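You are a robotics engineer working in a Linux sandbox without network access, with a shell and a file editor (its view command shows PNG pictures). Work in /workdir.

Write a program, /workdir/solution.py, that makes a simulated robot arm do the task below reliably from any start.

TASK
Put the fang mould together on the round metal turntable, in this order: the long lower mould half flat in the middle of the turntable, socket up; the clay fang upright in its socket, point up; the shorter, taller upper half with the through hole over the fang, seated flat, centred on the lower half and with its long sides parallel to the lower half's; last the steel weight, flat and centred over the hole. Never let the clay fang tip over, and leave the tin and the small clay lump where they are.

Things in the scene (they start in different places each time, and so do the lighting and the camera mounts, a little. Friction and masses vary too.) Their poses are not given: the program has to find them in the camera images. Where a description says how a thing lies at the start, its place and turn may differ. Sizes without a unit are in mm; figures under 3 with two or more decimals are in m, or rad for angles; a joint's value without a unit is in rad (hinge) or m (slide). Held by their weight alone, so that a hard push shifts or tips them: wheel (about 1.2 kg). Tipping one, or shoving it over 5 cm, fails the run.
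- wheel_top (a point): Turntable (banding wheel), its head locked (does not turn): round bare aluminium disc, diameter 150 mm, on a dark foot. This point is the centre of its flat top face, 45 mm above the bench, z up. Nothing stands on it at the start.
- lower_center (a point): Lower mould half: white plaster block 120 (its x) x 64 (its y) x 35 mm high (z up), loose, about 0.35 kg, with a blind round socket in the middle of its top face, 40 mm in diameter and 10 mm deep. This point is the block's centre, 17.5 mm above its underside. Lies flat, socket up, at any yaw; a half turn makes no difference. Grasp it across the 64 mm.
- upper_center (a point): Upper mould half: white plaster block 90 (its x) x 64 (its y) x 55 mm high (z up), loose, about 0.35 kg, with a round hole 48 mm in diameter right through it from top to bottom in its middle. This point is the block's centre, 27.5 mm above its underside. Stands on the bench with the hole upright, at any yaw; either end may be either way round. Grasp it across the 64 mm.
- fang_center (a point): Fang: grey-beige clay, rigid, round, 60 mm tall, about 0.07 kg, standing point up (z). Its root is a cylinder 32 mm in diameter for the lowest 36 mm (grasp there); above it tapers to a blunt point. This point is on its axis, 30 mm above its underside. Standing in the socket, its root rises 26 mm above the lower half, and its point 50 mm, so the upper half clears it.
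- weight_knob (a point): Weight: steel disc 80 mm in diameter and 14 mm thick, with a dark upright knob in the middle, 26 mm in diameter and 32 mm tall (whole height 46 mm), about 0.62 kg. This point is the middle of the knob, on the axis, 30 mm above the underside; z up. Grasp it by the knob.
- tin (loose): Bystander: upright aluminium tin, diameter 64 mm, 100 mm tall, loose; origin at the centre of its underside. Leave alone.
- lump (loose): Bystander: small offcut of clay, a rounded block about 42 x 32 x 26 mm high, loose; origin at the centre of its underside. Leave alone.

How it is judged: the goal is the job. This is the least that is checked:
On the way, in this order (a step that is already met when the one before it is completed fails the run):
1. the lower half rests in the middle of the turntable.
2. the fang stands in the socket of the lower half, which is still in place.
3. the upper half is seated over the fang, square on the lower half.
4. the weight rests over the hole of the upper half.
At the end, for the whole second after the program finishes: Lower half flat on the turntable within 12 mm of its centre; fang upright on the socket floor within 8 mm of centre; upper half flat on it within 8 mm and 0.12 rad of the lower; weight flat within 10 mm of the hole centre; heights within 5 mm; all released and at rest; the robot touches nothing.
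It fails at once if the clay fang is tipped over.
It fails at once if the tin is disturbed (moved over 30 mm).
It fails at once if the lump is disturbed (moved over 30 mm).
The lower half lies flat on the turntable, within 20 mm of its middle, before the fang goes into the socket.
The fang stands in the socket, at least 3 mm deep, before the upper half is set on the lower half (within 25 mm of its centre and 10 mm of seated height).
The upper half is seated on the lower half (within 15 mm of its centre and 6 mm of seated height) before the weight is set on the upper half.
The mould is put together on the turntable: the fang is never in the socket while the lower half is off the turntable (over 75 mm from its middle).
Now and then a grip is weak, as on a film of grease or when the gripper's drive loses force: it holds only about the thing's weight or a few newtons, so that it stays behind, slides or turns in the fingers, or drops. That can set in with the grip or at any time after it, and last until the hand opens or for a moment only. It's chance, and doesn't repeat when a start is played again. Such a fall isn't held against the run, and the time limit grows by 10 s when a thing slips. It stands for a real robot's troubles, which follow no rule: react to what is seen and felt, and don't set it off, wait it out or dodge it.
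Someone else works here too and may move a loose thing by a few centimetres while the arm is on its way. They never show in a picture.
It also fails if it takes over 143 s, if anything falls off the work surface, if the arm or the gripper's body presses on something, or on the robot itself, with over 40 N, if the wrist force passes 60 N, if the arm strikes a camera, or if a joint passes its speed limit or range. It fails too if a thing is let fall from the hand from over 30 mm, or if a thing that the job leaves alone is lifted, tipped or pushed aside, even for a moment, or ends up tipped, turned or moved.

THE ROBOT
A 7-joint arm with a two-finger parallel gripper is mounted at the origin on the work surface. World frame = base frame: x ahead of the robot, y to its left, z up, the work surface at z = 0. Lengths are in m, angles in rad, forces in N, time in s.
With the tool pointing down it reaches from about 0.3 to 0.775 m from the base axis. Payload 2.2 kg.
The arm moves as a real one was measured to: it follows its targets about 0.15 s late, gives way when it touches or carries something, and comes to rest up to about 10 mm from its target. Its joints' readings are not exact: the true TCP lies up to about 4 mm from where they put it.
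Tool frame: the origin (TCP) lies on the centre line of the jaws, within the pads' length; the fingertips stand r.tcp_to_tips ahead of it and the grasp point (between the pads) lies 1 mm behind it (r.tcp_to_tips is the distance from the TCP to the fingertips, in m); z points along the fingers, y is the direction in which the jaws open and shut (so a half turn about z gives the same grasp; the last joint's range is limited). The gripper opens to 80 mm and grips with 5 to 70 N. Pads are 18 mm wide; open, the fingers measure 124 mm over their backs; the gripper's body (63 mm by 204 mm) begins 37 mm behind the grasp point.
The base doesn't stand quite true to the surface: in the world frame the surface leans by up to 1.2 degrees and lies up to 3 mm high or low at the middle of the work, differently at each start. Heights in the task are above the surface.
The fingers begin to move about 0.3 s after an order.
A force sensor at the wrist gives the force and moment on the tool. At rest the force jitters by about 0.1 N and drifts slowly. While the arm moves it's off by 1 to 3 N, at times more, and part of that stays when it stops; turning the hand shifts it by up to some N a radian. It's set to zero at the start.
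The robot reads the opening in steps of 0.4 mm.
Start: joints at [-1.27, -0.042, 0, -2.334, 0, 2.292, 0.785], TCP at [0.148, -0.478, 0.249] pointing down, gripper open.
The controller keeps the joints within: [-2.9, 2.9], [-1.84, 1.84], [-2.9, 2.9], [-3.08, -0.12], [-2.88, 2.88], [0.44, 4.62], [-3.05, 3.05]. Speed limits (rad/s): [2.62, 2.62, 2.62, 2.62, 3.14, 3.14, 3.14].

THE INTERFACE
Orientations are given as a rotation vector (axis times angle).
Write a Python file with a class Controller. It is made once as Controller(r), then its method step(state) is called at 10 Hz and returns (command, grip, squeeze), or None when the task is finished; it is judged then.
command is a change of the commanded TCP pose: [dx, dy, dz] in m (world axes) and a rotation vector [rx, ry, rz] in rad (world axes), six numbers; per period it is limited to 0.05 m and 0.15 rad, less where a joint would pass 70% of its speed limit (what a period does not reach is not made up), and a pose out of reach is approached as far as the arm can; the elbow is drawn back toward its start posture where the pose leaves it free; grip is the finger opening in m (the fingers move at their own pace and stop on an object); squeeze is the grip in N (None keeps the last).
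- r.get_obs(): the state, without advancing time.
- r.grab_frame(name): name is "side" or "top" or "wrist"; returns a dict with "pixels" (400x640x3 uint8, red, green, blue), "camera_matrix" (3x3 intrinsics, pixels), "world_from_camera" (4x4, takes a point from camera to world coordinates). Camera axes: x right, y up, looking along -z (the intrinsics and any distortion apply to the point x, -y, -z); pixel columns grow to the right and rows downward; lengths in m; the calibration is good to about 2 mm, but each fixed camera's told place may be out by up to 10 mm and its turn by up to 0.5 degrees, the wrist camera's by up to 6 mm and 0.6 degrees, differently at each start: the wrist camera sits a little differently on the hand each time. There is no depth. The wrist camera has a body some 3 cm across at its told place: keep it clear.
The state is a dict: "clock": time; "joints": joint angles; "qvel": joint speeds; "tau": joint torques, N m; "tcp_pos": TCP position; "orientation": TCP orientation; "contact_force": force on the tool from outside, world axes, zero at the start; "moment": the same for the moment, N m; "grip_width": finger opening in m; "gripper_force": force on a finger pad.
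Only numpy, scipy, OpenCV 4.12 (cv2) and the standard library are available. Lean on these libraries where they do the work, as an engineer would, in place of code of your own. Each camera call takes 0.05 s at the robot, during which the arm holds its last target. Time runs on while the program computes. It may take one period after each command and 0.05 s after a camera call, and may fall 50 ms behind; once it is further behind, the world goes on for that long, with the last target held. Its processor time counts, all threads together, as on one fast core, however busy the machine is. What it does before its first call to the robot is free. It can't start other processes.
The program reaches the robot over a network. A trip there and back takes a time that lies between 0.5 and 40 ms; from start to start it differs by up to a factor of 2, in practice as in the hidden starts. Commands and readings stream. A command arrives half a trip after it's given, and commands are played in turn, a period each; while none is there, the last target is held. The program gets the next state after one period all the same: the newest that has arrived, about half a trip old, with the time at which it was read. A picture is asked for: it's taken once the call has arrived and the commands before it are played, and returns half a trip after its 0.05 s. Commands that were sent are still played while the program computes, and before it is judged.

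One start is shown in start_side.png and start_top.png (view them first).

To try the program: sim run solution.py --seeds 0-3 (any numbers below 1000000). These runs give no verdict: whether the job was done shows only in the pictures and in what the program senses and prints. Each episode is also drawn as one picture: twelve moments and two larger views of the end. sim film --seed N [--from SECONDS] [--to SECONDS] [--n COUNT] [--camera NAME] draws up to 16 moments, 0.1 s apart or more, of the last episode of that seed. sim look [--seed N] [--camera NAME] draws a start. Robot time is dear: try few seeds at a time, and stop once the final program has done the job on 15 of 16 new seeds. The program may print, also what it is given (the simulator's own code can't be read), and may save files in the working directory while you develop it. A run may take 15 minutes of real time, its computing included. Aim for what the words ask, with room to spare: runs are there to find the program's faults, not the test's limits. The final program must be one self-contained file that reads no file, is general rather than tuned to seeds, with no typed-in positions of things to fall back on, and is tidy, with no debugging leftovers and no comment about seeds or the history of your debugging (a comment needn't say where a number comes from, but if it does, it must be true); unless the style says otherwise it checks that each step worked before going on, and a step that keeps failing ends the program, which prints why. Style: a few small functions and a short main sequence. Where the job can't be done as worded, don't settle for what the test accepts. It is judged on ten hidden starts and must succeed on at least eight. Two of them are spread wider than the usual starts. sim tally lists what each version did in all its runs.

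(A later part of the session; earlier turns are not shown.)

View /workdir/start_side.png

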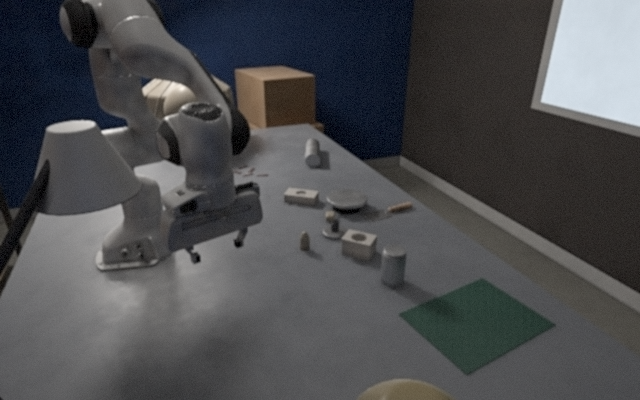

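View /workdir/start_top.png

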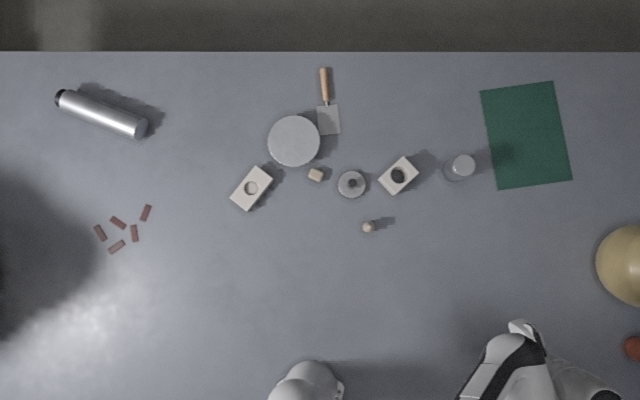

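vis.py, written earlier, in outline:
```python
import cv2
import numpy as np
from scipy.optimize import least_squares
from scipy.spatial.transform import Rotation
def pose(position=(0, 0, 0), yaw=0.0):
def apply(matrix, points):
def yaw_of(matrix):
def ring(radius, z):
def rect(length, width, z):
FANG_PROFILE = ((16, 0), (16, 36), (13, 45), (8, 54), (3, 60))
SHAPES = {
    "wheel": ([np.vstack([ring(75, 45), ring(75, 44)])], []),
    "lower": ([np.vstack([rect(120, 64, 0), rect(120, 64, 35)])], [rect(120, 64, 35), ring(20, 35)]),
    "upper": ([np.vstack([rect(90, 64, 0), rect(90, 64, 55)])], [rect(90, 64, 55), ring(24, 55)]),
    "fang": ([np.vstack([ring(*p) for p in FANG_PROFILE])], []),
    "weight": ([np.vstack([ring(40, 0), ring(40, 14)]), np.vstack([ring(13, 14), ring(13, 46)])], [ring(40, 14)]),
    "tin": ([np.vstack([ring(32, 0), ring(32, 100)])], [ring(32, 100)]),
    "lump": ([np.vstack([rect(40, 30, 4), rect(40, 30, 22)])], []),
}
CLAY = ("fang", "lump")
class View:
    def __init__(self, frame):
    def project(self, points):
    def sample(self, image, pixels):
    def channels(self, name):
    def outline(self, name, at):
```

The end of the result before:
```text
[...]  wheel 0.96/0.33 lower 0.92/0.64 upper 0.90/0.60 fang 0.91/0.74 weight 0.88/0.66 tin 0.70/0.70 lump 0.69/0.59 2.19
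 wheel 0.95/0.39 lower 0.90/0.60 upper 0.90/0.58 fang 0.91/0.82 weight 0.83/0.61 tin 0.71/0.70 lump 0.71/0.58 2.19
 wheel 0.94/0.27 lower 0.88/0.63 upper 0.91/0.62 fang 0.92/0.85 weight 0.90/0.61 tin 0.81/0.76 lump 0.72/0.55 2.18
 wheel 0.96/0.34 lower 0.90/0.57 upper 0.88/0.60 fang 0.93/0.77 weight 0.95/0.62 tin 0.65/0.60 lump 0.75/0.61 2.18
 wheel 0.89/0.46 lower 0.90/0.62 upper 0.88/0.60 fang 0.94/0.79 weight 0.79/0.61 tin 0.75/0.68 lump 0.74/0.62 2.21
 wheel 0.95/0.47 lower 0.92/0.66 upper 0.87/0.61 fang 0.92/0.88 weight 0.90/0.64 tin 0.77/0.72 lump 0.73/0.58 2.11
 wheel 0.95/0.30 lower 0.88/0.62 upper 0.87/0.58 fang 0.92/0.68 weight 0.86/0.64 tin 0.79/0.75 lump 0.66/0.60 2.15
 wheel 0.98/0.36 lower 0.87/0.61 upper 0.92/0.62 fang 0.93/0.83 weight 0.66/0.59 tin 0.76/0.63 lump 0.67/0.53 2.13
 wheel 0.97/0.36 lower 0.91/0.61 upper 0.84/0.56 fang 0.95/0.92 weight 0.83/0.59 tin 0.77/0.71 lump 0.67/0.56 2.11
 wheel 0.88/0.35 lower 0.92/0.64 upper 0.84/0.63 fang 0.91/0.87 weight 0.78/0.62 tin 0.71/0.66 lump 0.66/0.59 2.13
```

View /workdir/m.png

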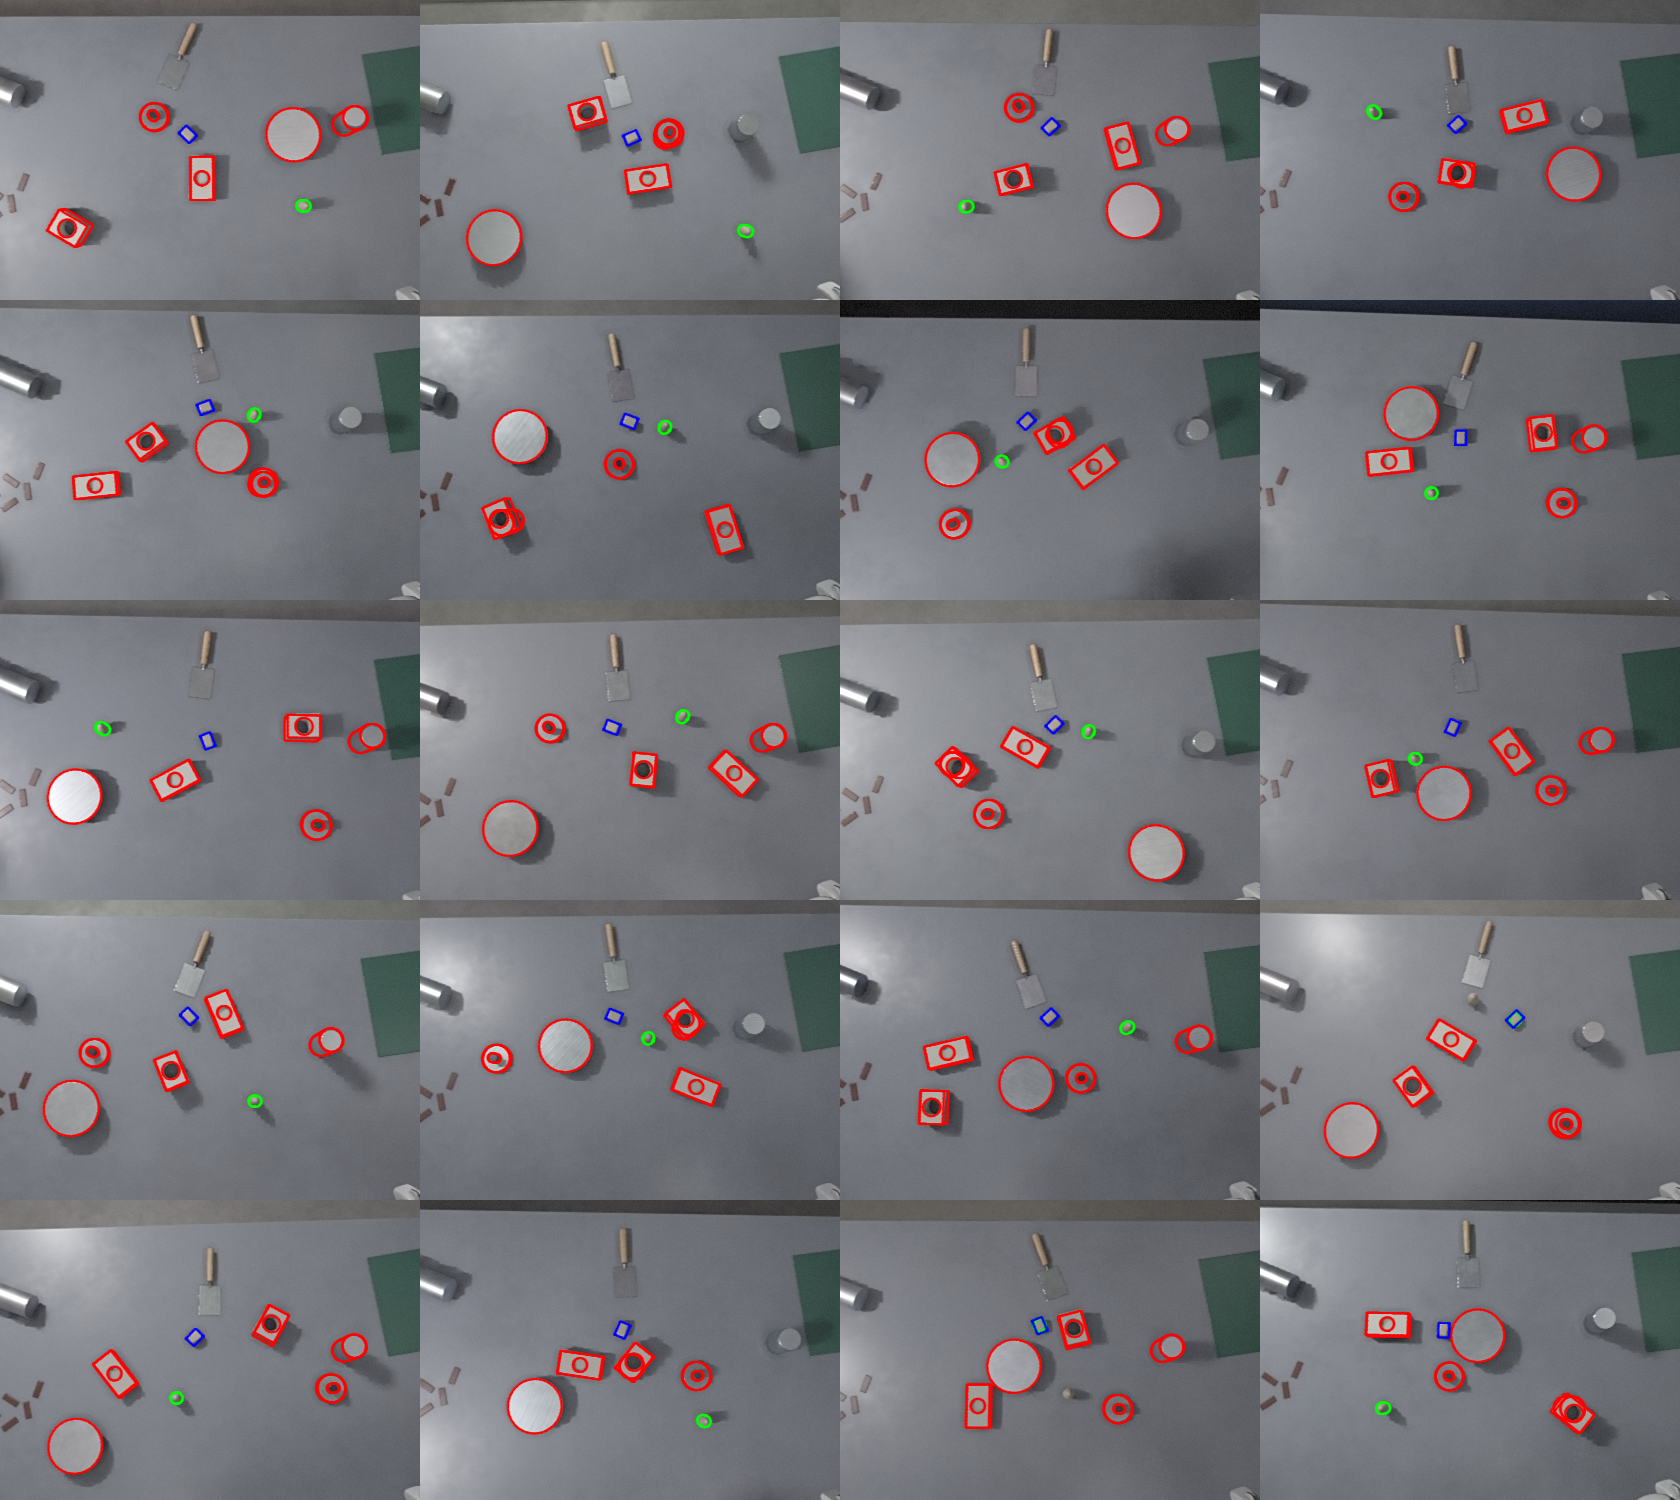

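```bash
cd /workdir; cat > body.py <<'E'

import pickle,time
def down(p,yaw): return pose(p,yaw)@np.diag([1.,-1,-1,1])
class Controller:
    def __init__(s,r):
        s.r=r; s.g=s.run(); s.log=[]; s.frames=[]
    def step(s,st):
        s.st=st
        c=next(s.g,None)
        if c is None: pickle.dump((s.log,s.frames,s.found),open(f'data/w{time.time_ns()}.pk','wb'))
        return c
    def tick(s,p,R):
        d=np.r_[p-s.cp,(R*s.cR.inv()).as_rotvec()];s.cp=p;s.cR=R
        s.log.append((s.st,p,R.as_rotvec(),s.goal))
        yield d,s.grip,20
    def move(s,p,yaw,tilt=0):
        a=s.ref;b=np.array([np.hypot(p[0],p[1]),np.arctan2(p[1],p[0]),p[2],yaw,tilt]);s.goal=np.array(p)
        n=int(10*max(np.linalg.norm((b-a)[:3]*[1,.55,1])/.25,abs(b[3]-a[3]-b[1]+a[1])/.8,abs(b[3]-a[3])/.8,abs(b[4]-a[4])/.5)+4)
        for i in range(1,n+1):
            c=a+(b-a)*(1-np.cos(np.pi*i/n))/2
            P=np.array([c[0]*np.cos(c[1]),c[0]*np.sin(c[1]),c[2]]);R=Rotation.from_euler('xyz',[np.pi,c[4],c[3]])
            yield from s.tick(P+s.bias,R)
        s.ref=b
        for i in range(6): yield from s.tick(P+s.bias,R)
        for i in range(8):
            s.bias=s.bias+.3*(P-s.st['tcp_pos'])
            yield from s.tick(P+s.bias,R)
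    def run(s):
        v=View(s.r.grab_frame('top'));s.found={};s.grip=.08;s.bias=np.zeros(3)
        s.frames.append(('start',s.r.grab_frame('wrist'),s.st))
        for n in ('wheel','lower','upper','weight','lump','fang','tin'):
            turns=np.arange(0,np.pi,np.pi/24) if n in('lower','upper') else np.arange(0,np.pi,np.pi/8) if n=='lump' else (0,)
            at=max([search(v,n,pose([x,y,0]),.1,turns) for x in (.33,.53,.73) for y in (-.4,-.2,0,.2,.4)],key=lambda a:a[0])[1]
            s.found[n]=at
            cv2.fillConvexPoly(v.clear,cv2.convexHull(v.project(apply(at,np.vstack(SHAPES[n][0]))).astype(np.int32)),0)
        s.cp=p=s.st['tcp_pos'];s.cR=Rotation.from_rotvec(s.st['orientation'])
        s.ref=np.array([np.hypot(p[0],p[1]),np.arctan2(p[1],p[0]),p[2],yaw_of(s.cR.as_matrix()),0])
        for n,vs in (('lower',[(.2,-1,0),(.12,-1,0),(.12,.5,0),(.12,2,0),(.15,0,.3),(.15,0,-.3)]),('wheel',[(.2,0,0)]),('fang',[(.2,0,0),(.13,0,0),(.13,1.5,0)]),('upper',[(.2,0,0),(.13,0,0)]),('weight',[(.2,0,0),(.13,0,0)])):
            p=s.found[n][:3,3]
            for z,y,t in vs:
                yield from s.move(p+[0,0,z],y+np.arctan2(p[1],p[0]),t)
                s.frames.append((n,s.r.grab_frame('wrist'),s.st))
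E
cat vis.py body.py > collect.py; time sim run collect.py --seeds 0-2
```

```text
seed 0: ran (49.08 s, 2.47 s of it while the program computed)
  peaks (forces smoothed over 0.04 s; joint_speed as a share of its limit): {'wrist_N': 1.47, 'joint_speed': 0.36}
seed 1: ran (51.08 s, 2.45 s of it while the program computed)
  peaks (forces smoothed over 0.04 s; joint_speed as a share of its limit): {'wrist_N': 1.48, 'joint_speed': 0.36}
seed 2: ran (48.12 s, 2.38 s of it while the program computed)
  peaks (forces smoothed over 0.04 s; joint_speed as a share of its limit): {'wrist_N': 1.55, 'joint_speed': 0.33}; upsets: ['lower was moved 19 mm at 4.9 s']
seed 0 drawn, picture: /workdir/pics/film_23_0.png
seed 1 drawn, picture: /workdir/pics/film_23_1.png
seed 2 drawn, picture: /workdir/pics/film_23_2.png
3 run

real	0m28.278s
user	0m0.016s
sys	0m0.013s
```

```bash
cd /workdir; cat > t2.py <<'E'
import pickle,glob
from vis import *
W=[pickle.load(open(f,'rb')) for f in sorted(glob.glob('data/w*.pk'))]
if __name__=='__main__':
  np.set_printoptions(precision=1,suppress=True,linewidth=170)
  log,fr,fo=W[0]
  for st,p,R,g in log[:130]+log[215:290]:
    print(round(st['clock'],2),(p-g)*1e3,(st['tcp_pos']-g)*1e3,np.degrees((Rotation.from_rotvec(st['orientation'])*Rotation.from_rotvec(R).inv()).as_rotvec()),st['contact_force'])
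  I=[f['pixels'][...,::-1] for n,f,s in fr]
  cv2.imwrite('m.png',np.vstack([np.hstack(I[i:i+3]) for i in range(0,15,3)]))
E
python3 t2.py
```

View /workdir/m.png

```text
0.0 [-347.1 -460.2   48.2] [-348.6 -460.7   48.3] [ 0.1  0.  -0. ] [0. 0. 0.]
2.7 [-342.6 -458.8   47.8] [-348.6 -460.7   48.3] [ 0.1  0.  -0.1] [ 0.1  0.2 -0.1]
2.8 [-335.2 -456.3   47.2] [-348.6 -460.7   48.3] [ 0.1  0.  -0.3] [ 0.1 -0.  -0.1]
2.9 [-325.  -452.6   46.3] [-347.2 -460.3   48.3] [ 0.1  0.  -0.4] [-0.2 -0.5  0.2]
3.0 [-312.1 -447.7   45.3] [-342.1 -458.5   48.1] [ 0.1  0.1 -0.2] [-1.3 -1.6  0.4]
3.1 [-296.9 -441.2   44. ] [-333.1 -455.    47.7] [ 0.2  0.1 -0.1] [0.2 1.  0.5]
3.2 [-279.5 -433.2   42.5] [-321.  -450.1   47.1] [ 0.3  0.2 -0.2] [-0.8 -0.9 -0.1]
3.3 [-260.4 -423.3   40.8] [-306.9 -443.7   46.4] [ 0.3  0.3 -0.2] [-0.1 -0.8 -0.3]
3.4 [-239.8 -411.5   38.9] [-290.8 -436.    45.5] [ 0.4  0.4 -0.3] [-1.1 -1.   0.8]
3.5 [-218.2 -397.7   36.9] [-272.8 -426.6   44.2] [ 0.5  0.5 -0.4] [ 0.5  0.4 -1.1]
3.6 [-196.  -381.7   34.8] [-253.1 -415.5   42.5] [ 0.6  0.6 -0.4] [-1.3  0.2 -1.5]
3.7 [-173.7 -363.7   32.5] [-232.1 -402.6   40.6] [ 0.7  0.8 -0.5] [-0.4 -1.1  0.7]
3.8 [-151.6 -343.6   30.2] [-210.1 -387.8   38.5] [ 0.7  0.8 -0.5] [ 0.5 -0.9  0.9]
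3.9 [-130.3 -321.7   27.8] [-187.8 -371.    36.2] [ 0.7  0.9 -0.5] [ 0.2 -1.1 -1.6]
4.0 [-110.  -298.2   25.4] [-165.5 -352.1   33.8] [ 0.7  1.  -0.6] [-1.6  0.6 -0.4]
4.1 [ -91.2 -273.3   22.9] [-143.8 -331.2   31.4] [ 0.6  1.  -0.6] [ 0.5 -1.1  0.1]
4.2 [ -74.1 -247.4   20.5] [-123.  -308.5   29. ] [ 0.6  1.  -0.6] [ 1.2 -1.6  1.3]
4.3 [ -58.8 -220.9   18.1] [-103.5 -284.3   26.6] [ 0.6  1.1 -0.6] [ 0.3 -0.7  1.1]
4.4 [ -45.5 -194.2   15.8] [ -85.6 -259.    24.2] [ 0.6  1.1 -0.6] [-1.6  0.8  0.3]
4.5 [ -34.3 -167.9   13.5] [ -69.4 -232.8   21.8] [ 0.5  1.1 -0.6] [ 0.1  0.3 -1. ]
4.6 [ -25.  -142.2   11.4] [ -55.3 -206.3   19.4] [ 0.5  1.1 -0.5] [ 0.9  0.9 -0.1]
4.7 [ -17.6 -117.8    9.4] [ -43.1 -179.8   17.1] [ 0.6  1.1 -0.5] [-0.7 -1.6  0.3]
4.8 [-11.9 -94.8   7.5] [ -33.  -153.9   15. ] [ 0.6  1.1 -0.5] [-0.7 -0.6 -0.9]
4.9 [ -7.6 -73.8   5.8] [ -24.9 -128.9   13. ] [ 0.6  1.1 -0.4] [ 0.7 -0.8  0.6]
5.0 [ -4.6 -54.9   4.3] [ -18.5 -105.3   11. ] [ 0.6  1.1 -0.4] [ 1.  -0.6  0.2]
5.1 [ -2.6 -38.6   3. ] [-13.7 -83.4   9.3] [ 0.6  1.1 -0.3] [-1.8  0.7 -1.6]
5.2 [ -1.3 -24.9   2. ] [-10.2 -63.7   7.7] [ 0.7  1.2 -0.2] [-0.2 -1.2 -1.1]
5.3 [ -0.6 -14.1   1.1] [ -7.9 -46.3   6.4] [ 0.7  1.2 -0.1] [ 0.4 -0.3 -0.6]
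5.4 [-0.2 -6.3  0.5] [ -6.3 -31.4   5.2] [ 0.7  1.2 -0. ] [-1.4  1.4 -1.4]
5.5 [-0.  -1.6  0.1] [ -5.4 -19.1   4.2] [0.7 1.2 0.1] [-1.5 -0.3  0.1]
5.6 [0. 0. 0.] [-4.9 -9.3  3.5] [0.7 1.2 0.2] [-0.9  0.4  0.3]
5.7 [0. 0. 0.] [-4.7 -2.6  3.1] [0.7 1.2 0.4] [-0.7  0.5  0.4]
5.8 [0. 0. 0.] [-4.6  0.4  2.9] [0.7 1.2 0.4] [-0.4  0.6 -0. ]
5.9 [0. 0. 0.] [-4.6  0.4  2.8] [0.7 1.2 0.4] [-0.6 -0.1  0.4]
6.0 [0. 0. 0.] [-4.6 -0.6  2.7] [0.6 1.2 0.2] [-0.   0.2  0.5]
6.1 [0. 0. 0.] [-4.6 -1.   2.6] [0.6 1.2 0.2] [-0.5  0.4  0.2]
6.2 [0. 0. 0.] [-4.6 -0.9  2.5] [0.6 1.2 0.2] [-0.6  0.3  0.1]
6.3 [ 1.4  0.2 -0.7] [-4.6 -0.7  2.5] [0.6 1.2 0.2] [-0.7  0.1 -0. ]
6.4 [ 2.7  0.4 -1.5] [-4.6 -0.7  2.4] [0.6 1.2 0.2] [-0.7  0.1 -0.2]
6.5 [ 4.   0.6 -2.2] [-4.4 -0.7  2.3] [0.6 1.2 0.3] [-0.7  0.3 -0. ]
6.6 [ 5.2  0.7 -2.7] [-4.  -0.5  1.7] [0.6 1.1 0.3] [-0.7 -0.1  0.1]
6.7 [ 6.3  0.8 -2.9] [-3.5 -0.1  0.7] [0.6 1.  0.3] [-0.1  0.2  0.3]
6.8 [ 7.2  0.7 -2.8] [-3.   0.1 -0.3] [0.6 1.  0.3] [-0.8  0.1  0.1]
6.9 [ 7.8  0.6 -2.5] [-2.1  0.3 -0.8] [0.6 0.9 0.3] [-1.1 -0.   0.7]
7.0 [ 8.1  0.5 -2.3] [-1.   0.3 -0.8] [0.7 0.9 0.3] [-0.7  0.5  0.2]
7.1 [ 8.1  0.5 73.8] [ 0.1  0.2 79.3] [0.7 0.8 0.3] [-0.5  0.5  0.3]
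7.27 [ 8.1  0.5 62.7] [ 1.1  0.1 79.5] [0.7 0.8 0.3] [-0.9  0.3  0. ]
7.37 [ 8.1  0.5 46.6] [ 1.   0.1 78.6] [0.7 0.9 0.3] [-0.7  0.4  0.5]
7.47 [ 8.1  0.5 28.8] [ 1.2  0.2 74.3] [0.7 1.  0.3] [-1.1  0.6  1.2]
7.57 [ 8.1  0.5 12.8] [ 1.2  0.1 63.1] [0.7 1.1 0.3] [-0.2  0.6  0.3]
7.67 [8.1 0.5 1.7] [ 0.5 -0.1 45.5] [0.7 1.3 0.3] [-1.8  0.3 -0.9]
7.77 [ 8.1  0.5 -2.3] [ 0.2 -0.1 26.1] [0.8 1.5 0.3] [-1.5  0.7 -0.1]
7.87 [ 8.1  0.5 -2.3] [ 0.5 -0.1  9.4] [0.8 1.5 0.2] [-0.2  0.2  0. ]
7.97 [ 8.1  0.5 -2.3] [ 0.8 -0.1 -1.3] [0.9 1.5 0.2] [-0.7  0.2 -0.9]
8.07 [ 8.1  0.5 -2.3] [ 1.4 -0.  -4.4] [0.8 1.4 0.2] [-0.8  0.5 -0.6]
8.17 [ 8.1  0.5 -2.3] [ 2.7  0.  -3.6] [0.8 1.2 0.3] [-0.9  0.2  0.2]
8.27 [ 8.1  0.5 -2.3] [ 3.7  0.1 -3.1] [0.7 1.1 0.3] [-0.5  0.4  0.2]
8.37 [ 8.1  0.5 -2.3] [ 3.7 -0.1 -3.1] [0.6 1.1 0.3] [-0.8 -0.2 -0.1]
8.47 [ 7.   0.6 -1.3] [ 3.7 -0.3 -3.2] [0.5 1.1 0.3] [-0.9  0.   0.3]
8.57 [ 6.   0.7 -0.3] [ 3.6 -0.4 -3.3] [0.5 1.1 0.4] [-0.5  0.2 -0. ]
8.67 [4.9 0.9 0.7] [ 3.6 -0.5 -3.4] [0.4 1.1 0.4] [-0.7 -0.2 -0.1]
8.77 [3.8 1.  1.7] [ 3.6 -0.5 -3.4] [0.4 1.1 0.4] [-0.5  0.1 -0. ]
8.87 [2.7 1.2 2.8] [ 3.5 -0.5 -3.5] [0.3 1.2 0.4] [-0.8  0.1 -0.1]
8.97 [1.7 1.3 3.8] [ 3.6 -0.4 -3.3] [0.3 1.1 0.4] [-0.9 -0.2  0.3]
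9.07 [0.5 1.4 4.5] [ 3.9 -0.5 -2.6] [0.2 1.1 0.5] [-1.  -0.2 -0.1]
9.17 [-0.8  1.6  5. ] [ 4.2 -0.5 -1.5] [0.1 0.9 0.5] [-0.4  0.  -0. ]
9.27 [-0.8  1.6  5. ] [ 3.6 -0.5 -0.7] [0.  0.9 0.1] [-0.   0.1  0.1]
9.44 [-0.8  1.6  5. ] [ 1.4 -0.4  0.3] [-0.1  0.9 -1.2] [-0.9  0.3  0.6]
9.54 [-0.8  1.6  5. ] [ 0.9 -0.3  0.7] [-0.1  0.9 -3.3] [-0.5  0.1 -0.4]
9.64 [-0.8  1.6  5. ] [ 0.8 -0.   0.8] [-0.2  0.9 -6.1] [ 0.  -0.4  0.1]
9.74 [-0.8  1.6  5. ] [0.7 0.4 0.8] [-0.2  0.9 -8.9] [-0.9  0.1  0. ]
9.84 [-0.8  1.6  5. ] [0.7 0.5 0.8] [ -0.2   0.9 -11.3] [-0.7  0.1  0.5]
9.94 [-0.8  1.6  5. ] [0.7 0.5 0.8] [ -0.2   0.9 -13.4] [-1.1  0.7 -0.6]
10.04 [-0.8  1.6  5. ] [0.7 0.5 0.8] [ -0.2   0.9 -15.3] [-1.1  0.8 -0.2]
10.14 [-0.8  1.6  5. ] [0.7 0.5 0.8] [ -0.3   0.9 -16.8] [-0.9  0.8 -0.9]
10.24 [-0.8  1.6  5. ] [0.7 0.5 0.8] [ -0.3   0.9 -18.1] [-2.6  0.9  0.6]
10.34 [-0.8  1.6  5. ] [0.7 0.5 0.8] [ -0.3   0.9 -18.9] [-1.6 -0.6 -0.6]
10.44 [-0.8  1.6  5. ] [0.8 0.7 0.8] [ -0.3   0.9 -19.4] [-2.1  1.   0.2]
10.54 [-0.8  1.6  5. ] [0.8 1.2 0.9] [ -0.2   0.9 -19.6] [-0.7 -0.9  0.6]
10.64 [-0.8  1.6  5. ] [0.8 1.4 0.9] [ -0.1   0.9 -19.4] [-1.6 -2.2 -0. ]
10.74 [-0.8  1.6  5. ] [0.9 1.4 1. ] [ -0.    0.9 -18.8] [-1.7 -1.8  0.6]
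10.84 [-0.8  1.6  5. ] [0.9 1.4 1.1] [  0.1   0.9 -17.8] [-2.6 -1.8 -0.9]
10.94 [-0.8  1.6  5. ] [0.9 1.5 1.2] [  0.2   0.9 -16.5] [-2.  -1.9 -0.3]
11.04 [-0.8  1.6  5. ] [0.9 1.7 1.3] [  0.2   0.9 -14.8] [-2.1 -1.8  0.4]
11.14 [-0.8  1.6  5. ] [0.9 1.7 1.3] [  0.3   0.9 -12.9] [-3.7 -1.6  0.3]
11.24 [-0.8  1.6  5. ] [0.9 1.8 1.4] [  0.4   0.9 -10.8] [-2.7 -1.1 -0.1]
11.34 [-0.8  1.6  5. ] [0.9 1.8 1.4] [ 0.4  0.9 -8.4] [-2.9 -1.7 -0.3]
11.44 [-0.8  1.6  5. ] [0.9 1.8 1.4] [ 0.4  0.8 -5.9] [-2.7 -2.6 -1. ]
11.54 [-0.8  1.6  5. ] [0.9 1.8 1.4] [ 0.4  0.8 -3.7] [-2.7 -2.5 -0.6]
11.64 [-0.8  1.6  5. ] [0.9 1.8 1.4] [ 0.5  0.8 -2.3] [-2.9 -2.5  0.9]
11.74 [-0.8  1.6  5. ] [0.9 1.8 1.4] [ 0.5  0.8 -1.6] [-2.6 -2.6  0.1]
11.84 [-0.8  1.6  5. ] [0.9 1.8 1.4] [ 0.5  0.8 -1.3] [-2.9 -2.4  0. ]
11.94 [-0.8  1.6  5. ] [0.9 1.8 1.4] [ 0.5  0.8 -1.1] [-2.5 -1.9 -0. ]
12.04 [-0.8  1.6  5. ] [0.9 1.8 1.4] [ 0.5  0.8 -1.1] [-2.7 -2.2  0.1]
12.14 [-1.   1.1  4.6] [0.9 1.6 1.4] [ 0.5  0.8 -1. ] [-2.5 -2.1 -0.2]
12.24 [-1.3  0.8  4.2] [0.9 1.  1.3] [ 0.4  0.8 -1. ] [-2.6 -2.  -0.2]
12.34 [-1.5  0.7  3.8] [0.7 0.5 1.2] [ 0.4  0.9 -1. ] [-2.6 -2.   0.1]
12.44 [-1.6  0.6  3.6] [0.3 0.1 0.9] [ 0.3  0.9 -0.9] [-3.2 -1.7  0.3]
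12.54 [-1.5  0.7  3.4] [-0.1 -0.3  0.5] [ 0.3  1.  -0.9] [-2.6 -1.9  0.1]
12.64 [-1.4  0.8  3.3] [-0.4 -0.5  0.3] [ 0.2  1.  -0.9] [-2.8 -2.   0.3]
12.74 [-1.3  1.   3.3] [-0.6 -0.5  0.1] [ 0.2  1.  -0.8] [-2.7 -2.2  0.3]
12.84 [-1.1  1.1  3.2] [-0.6 -0.5  0.1] [ 0.1  1.  -0.8] [-2.7 -2.1  0.3]
12.94 [-1.1  1.1  3.2] [-0.6 -0.4  0. ] [ 0.1  1.  -1.2] [-2.7 -2.1  0.1]
13.11 [-1.1  1.1  3.2] [-0.6 -0.2 -0. ] [-0.   1.  -2.5] [-2.6 -1.9  0. ]
13.21 [-1.1  1.1  3.2] [-0.6 -0.2 -0.1] [-0.1  1.  -4.4] [-2.5 -2.2  0.2]
13.31 [-1.1  1.1  3.2] [-0.7 -0.3 -0.1] [-0.1  1.  -6.7] [-2.5 -2.3 -0.1]
13.41 [-1.1  1.1  3.2] [-0.7 -0.3 -0.1] [-0.1  1.  -9.1] [-2.5 -2.2 -0.1]
13.51 [-1.1  1.1  3.2] [-0.7 -0.3 -0.1] [ -0.2   1.  -11.3] [-2.9 -1.7 -0. ]
13.61 [-1.1  1.1  3.2] [-0.7 -0.3 -0.1] [ -0.2   1.  -13.4] [-2.8 -2.2 -0.3]
13.71 [-1.1  1.1  3.2] [-0.7 -0.3 -0.1] [ -0.2   1.  -15.2] [-3.3 -2.6  0.1]
13.81 [-1.1  1.1  3.2] [-0.7 -0.3 -0.1] [ -0.2   1.  -16.8] [-3.6 -3.3  0.4]
13.91 [-1.1  1.1  3.2] [-0.7 -0.3 -0.1] [ -0.2   1.  -18. ] [-3.1 -3.5  0.4]
14.01 [-1.1  1.1  3.2] [-0.7 -0.3 -0.1] [ -0.2   1.  -18.9] [-3.1 -3.3  1.1]
14.11 [-1.1  1.1  3.2] [-0.6  0.1 -0.1] [ -0.2   1.  -19.4] [-2.3 -3.1  0.9]
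14.21 [-1.1  1.1  3.2] [-0.6  0.7 -0. ] [ -0.2   1.  -19.5] [-1.7 -3.4  0.5]
14.31 [-1.1  1.1  3.2] [-0.6  0.9  0.1] [ -0.1   1.  -19.3] [-2.4 -3.1  0.6]
14.41 [-1.1  1.1  3.2] [-0.5  0.9  0.2] [  0.    1.  -18.7] [-1.2 -4.3  0.1]
14.51 [-1.1  1.1  3.2] [-0.5  0.9  0.3] [  0.1   1.  -17.8] [-1.7 -3.7  1.3]
14.61 [-1.1  1.1  3.2] [-0.4  1.   0.4] [  0.2   1.  -16.5] [-1.6 -4.7  0.5]
14.71 [-1.1  1.1  3.2] [-0.4  1.2  0.5] [  0.3   1.  -14.8] [-1.5 -4.3  0.2]
14.81 [-1.1  1.1  3.2] [-0.3  1.3  0.6] [  0.4   1.  -12.9] [-0.9 -3.6  0.8]
14.91 [-1.1  1.1  3.2] [-0.3  1.4  0.6] [  0.4   1.  -10.8] [-2.  -5.  -0.6]
15.01 [-1.1  1.1  3.2] [-0.3  1.4  0.6] [ 0.5  1.  -8.4] [-1.6 -5.  -0.3]
15.11 [-1.1  1.1  3.2] [-0.3  1.4  0.6] [ 0.5  1.  -5.9] [-1.1 -3.8  0.4]
15.21 [-1.1  1.1  3.2] [-0.3  1.4  0.6] [ 0.5  1.  -3.7] [-1.  -4.7  0. ]
15.31 [-1.1  1.1  3.2] [-0.3  1.4  0.6] [ 0.5  1.  -2.3] [-1.2 -4.5 -0.2]
15.41 [-1.1  1.1  3.2] [-0.3  1.4  0.7] [ 0.5  1.  -1.6] [-0.6 -4.9  0.5]
15.51 [-1.1  1.1  3.2] [-0.3  1.4  0.6] [ 0.5  1.  -1.3] [-0.8 -4.7 -0.1]
15.61 [-1.1  1.1  3.2] [-0.3  1.4  0.6] [ 0.5  1.  -1.1] [-0.8 -4.7 -0.1]
15.71 [-1.1  1.1  3.2] [-0.3  1.4  0.6] [ 0.5  1.  -1.1] [-0.5 -4.3  0.2]
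24.52 [-82.2 204.3 -31.6] [-114.   245.3  -43. ] [-0.5 -3.9  4.8] [-3.5 -1.8 -0.1]
24.62 [-68.6 181.9 -26.8] [-106.4  233.2  -36.4] [-0.8 -5.1  5.6] [-1.8  0.2 -0.1]
24.72 [-55.  156.7 -21.7] [-96.4 216.2 -28.7] [-1.1 -5.8  6.1] [-4.7 -1.1 -0.7]
24.82 [-42.3 129.8 -16.5] [-84.5 195.2 -22.1] [-1.5 -6.3  6.3] [-3.7 -0.6 -1.7]
24.92 [-31.1 102.2 -11.4] [-71.8 171.1 -16.8] [-2.  -6.4  6.4] [-1.7  0.1 -0.9]
25.02 [-21.9  75.5  -6.6] [-59.  144.5 -12.1] [-2.5 -6.3  6.1] [-2.8 -2.  -0.9]
25.12 [-14.7  51.1  -2.4] [-47.1 116.7  -7.6] [-2.8 -5.9  5.5] [-2.5 -1.1 -1.5]
25.22 [-9.4 30.4  1.1] [-36.8  89.1  -3.3] [-3.  -5.3  4.8] [-0.2 -2.6  1.5]
25.32 [-6.  14.7  3.7] [-28.4  63.    0.6] [-2.9 -4.6  3.8] [-2.4 -2.3  0.2]
25.42 [-4.   4.8  5.4] [-21.8  40.    3.7] [-2.7 -3.7  2.7] [-2.3  0.4 -0.6]
25.52 [-3.4  1.5  5.9] [-16.6  21.5   5.9] [-2.4 -2.7  1.5] [-0.7 -2.6 -1.4]
25.62 [-3.4  1.5  5.9] [-12.8   8.2   6.9] [-2.  -1.7  0.5] [-1.3 -1.9 -0.2]
25.72 [-3.4  1.5  5.9] [-10.    0.6   7. ] [-1.8 -1.1 -0.1] [-2.7 -0.6 -0.1]
25.82 [-3.4  1.5  5.9] [-8.1 -1.4  6.4] [-1.6 -0.7 -0.2] [-2.2 -1.  -0.1]
25.92 [-3.4  1.5  5.9] [-7.  -0.3  5.9] [-1.5 -0.5 -0. ] [-1.7 -0.2 -0.3]
26.02 [-3.4  1.5  5.9] [-6.4  0.9  6.1] [-1.4 -0.5  0.1] [-2.  -0.3  0.2]
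26.12 [-3.4  1.5  5.9] [-6.3  1.1  6.1] [-1.3 -0.5  0.1] [-1.8 -0.5  0.2]
26.22 [-1.5  1.2  4.1] [-6.4  0.9  6.1] [-1.2 -0.5  0. ] [-2.2 -0.2 -0.2]
26.32 [0.4 0.9 2.3] [-6.3  0.9  6. ] [-1.1 -0.6 -0. ] [-2.  -0.6 -0.1]
26.42 [2.2 0.6 0.5] [-6.   1.2  5.8] [-1.  -0.6  0. ] [-1.8 -0.7  0.2]
26.52 [ 3.7  0.1 -0.9] [-5.   1.7  4.9] [-0.9 -0.7  0.1] [-2.2  0.2  0.1]
26.62 [ 4.7 -0.5 -1.9] [-3.4  1.9  3. ] [-0.8 -0.7  0.1] [-2.4  0.   0.4]
26.72 [ 5.2 -1.  -2.1] [-1.7  1.6  1. ] [-0.7 -0.6  0.1] [-2.1 -0.3 -0. ]
26.82 [ 5.2 -1.3 -1.9] [-0.1  1.  -0.7] [-0.7 -0.7  0.1] [-2.4 -0.5 -0.1]
26.92 [ 4.9 -1.4 -1.4] [ 1.2  0.3 -1.7] [-0.6 -0.7  0.1] [-1.8 -0.1 -0.3]
27.02 [198.5  24.2  -1.4] [199.8  26.6  -1.8] [-0.6 -0.8  0.3] [-1.7 -0.7  0.3]
27.19 [186.6  20.8  -1.4] [200.2  26.2  -1.2] [-0.5 -0.9  1. ] [-2.1 -0.3  0.5]
27.29 [167.9  15.9  -1.4] [199.7  25.4  -1.3] [-0.4 -0.9  2. ] [-1.4  0.2 -0.3]
27.39 [143.9  10.5  -1.4] [196.8  22.1  -2.7] [-0.4 -0.7  3. ] [-1.2  0.4 -0.1]
27.49 [116.6   5.5  -1.4] [186.7  16.   -6.9] [ 0.  -0.   3.8] [-0.6  1.1  1.4]
27.59 [88.3  1.7 -1.4] [167.9   8.4  -9.7] [0.6 0.9 4.1] [-1.2  1.5  0. ]
27.69 [61.4 -0.6 -1.4] [143.3   0.4  -9.2] [1.1 1.6 4. ] [-1.2 -0.9 -1.2]
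27.79 [38.1 -1.6 -1.4] [115.5  -5.6  -7.5] [1.4 1.8 3.6] [-1.1  0.8  0.8]
27.89 [20.1 -1.7 -1.4] [86.5 -8.5 -6.4] [1.6 1.9 3.1] [-0.9 -1.7 -0. ]
27.99 [ 8.7 -1.5 -1.4] [59.2 -9.  -6. ] [1.7 1.9 2.4] [-1.9 -0.1  0.3]
28.09 [ 4.9 -1.4 -1.4] [36.1 -7.6 -5.8] [1.8 1.7 1.5] [-1.2 -0.1 -0.2]
28.19 [ 4.9 -1.4 -1.4] [19.1 -5.4 -5.3] [1.7 1.5 0.8] [-2.9 -0.5  0.4]
28.29 [ 4.9 -1.4 -1.4] [ 9.2 -2.9 -4.3] [1.6 1.2 0.4] [-3.   0.3  0.3]
28.39 [ 4.9 -1.4 -1.4] [ 5.7 -1.2 -3.4] [1.5 0.9 0.3] [-1.8  0.3  0.4]
28.49 [ 4.9 -1.4 -1.4] [ 5.3 -1.  -3.2] [1.4 0.7 0.3] [-1.4 -0.4 -0. ]
28.59 [ 4.9 -1.4 -1.4] [ 5.4 -0.9 -3.3] [1.4 0.7 0.4] [-1.4 -0.3 -0.1]
28.69 [ 4.9 -1.4 -1.4] [ 5.7 -0.7 -3.3] [1.4 0.7 0.4] [-1.4 -0.1  0.2]
28.79 [ 3.1 -1.2 -0.4] [ 5.8 -0.6 -3.3] [1.4 0.7 0.4] [-1.3  0.1  0.2]
28.89 [ 1.4 -1.   0.6] [ 5.8 -0.6 -3.4] [1.4 0.7 0.4] [-1.1 -0.1  0.3]
28.99 [-0.2 -0.7  1.6] [ 5.5 -0.9 -3.5] [1.4 0.7 0.4] [-1.  -0.1  0.4]
29.09 [-1.6 -0.3  2.7] [ 4.6 -1.4 -3.6] [1.4 0.7 0.3] [-1.1 -0.1 -0. ]
29.19 [-2.6  0.2  3.7] [ 3.4 -1.8 -3.2] [1.3 0.7 0.3] [-1.6 -0.7  0.2]
29.29 [-3.3  0.7  4.3] [ 2.1 -1.7 -2.1] [1.3 0.6 0.2] [-1.6 -0.5  0.1]
29.39 [-3.5  1.1  4.5] [ 0.9 -1.2 -0.7] [1.3 0.6 0.3] [-1.8  0.1 -0.1]
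29.49 [-3.5  1.2  4.4] [-0.  -0.5  0.4] [1.2 0.5 0.3] [-1.6  0.4  0.2]
29.59 [-3.5  1.2 69.7] [-0.7  0.2 71.1] [1.2 0.5 0.3] [-2.   0.2  0.1]
29.76 [-3.5  1.2 56.9] [-1.2  0.9 71.2] [1.3 0.5 0.4] [-1.4  0.3  0.4]
29.86 [-3.5  1.2 39.4] [-2.   1.5 70.2] [1.3 0.6 0.4] [-0.9  0.3  0.3]
29.96 [-3.5  1.2 21.9] [-4.2  2.9 66.2] [1.3 0.6 0.4] [-0.9  0.7  0.7]
30.06 [-3.5  1.2  9.1] [-6.9  4.6 55.6] [1.2 0.6 0.3] [-2.  -0.2  1.7]
30.16 [-3.5  1.2  4.4] [-8.9  5.6 38.5] [1.1 0.7 0.3] [-2.1  0.   1. ]
30.26 [-3.5  1.2  4.4] [-9.4  5.6 20. ] [1.  0.9 0.4] [-1.3  1.  -1.4]
30.36 [-3.5  1.2  4.4] [-8.9  5.   6.4] [0.8 1.  0.4] [-1.3 -0.5 -2. ]
30.46 [-3.5  1.2  4.4] [-8.4  4.5  1.2] [0.7 1.  0.4] [-1.5 -0.3 -1. ]
30.56 [-3.5  1.2  4.4] [-7.2  3.7  2.1] [0.6 0.8 0.4] [-1.9 -0.4  0.6]
30.66 [-3.5  1.2  4.4] [-6.1  2.9  3. ] [0.6 0.7 0.4] [-1.3 -0.4  0.5]
30.76 [-3.5  1.2  4.4] [-6.   2.8  3.1] [0.6 0.6 0.4] [-1.5  0.   0.3]
30.86 [-1.7  0.3  3.4] [-6.   2.9  3.1] [0.6 0.6 0.4] [-1.6  0.   0.3]
30.96 [ 0.  -0.5  2.5] [-5.9  2.9  3.1] [0.6 0.6 0.4] [-1.6 -0.3  0.5]
31.06 [ 1.8 -1.4  1.5] [-5.7  3.   3.2] [0.6 0.6 0.4] [-1.7 -0.1  0.2]
31.16 [ 3.2 -2.3  0.4] [-4.9  2.8  3.8] [0.6 0.5 0.4] [-1.6  0.3  0. ]
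31.26 [ 4.4 -3.  -0.9] [-3.8  2.5  4.5] [0.5 0.4 0.5] [-1.6  0.5 -0.2]
31.36 [ 5.2 -3.6 -2.3] [-2.7  2.1  4.7] [0.5 0.3 0.5] [-1.6  0.   0.3]
31.46 [ 5.7 -4.1 -3.5] [-1.7  1.5  3.7] [0.5 0.4 0.5] [-1.9  0.2  0.6]
31.56 [ 5.9 -4.4 -4.1] [-0.9  0.9  2.1] [0.6 0.4 0.5] [-1.5 -0.2  0.3]
31.66 [ 5.9 -4.4 -4.1] [-0.2  0.3  0.4] [0.7 0.5 0.1] [-1.4  0.3 -0.1]
31.82 [ 5.9 -4.4 -4.1] [ 0.7 -0.5 -1.4] [ 0.7  0.6 -1.3] [-1.   0.2  0.1]
31.93 [ 5.9 -4.4 -4.1] [ 1.  -0.6 -1.6] [ 0.7  0.6 -3.4] [-1.7  0.  -0.2]
32.02 [ 5.9 -4.4 -4.1] [ 1.4 -0.3 -1.5] [ 0.7  0.6 -6.3] [-1.7  0.1  0.4]
32.12 [ 5.9 -4.4 -4.1] [ 1.8  0.3 -1.5] [ 0.7  0.6 -9.2] [-1.7  0.4  0.6]
```

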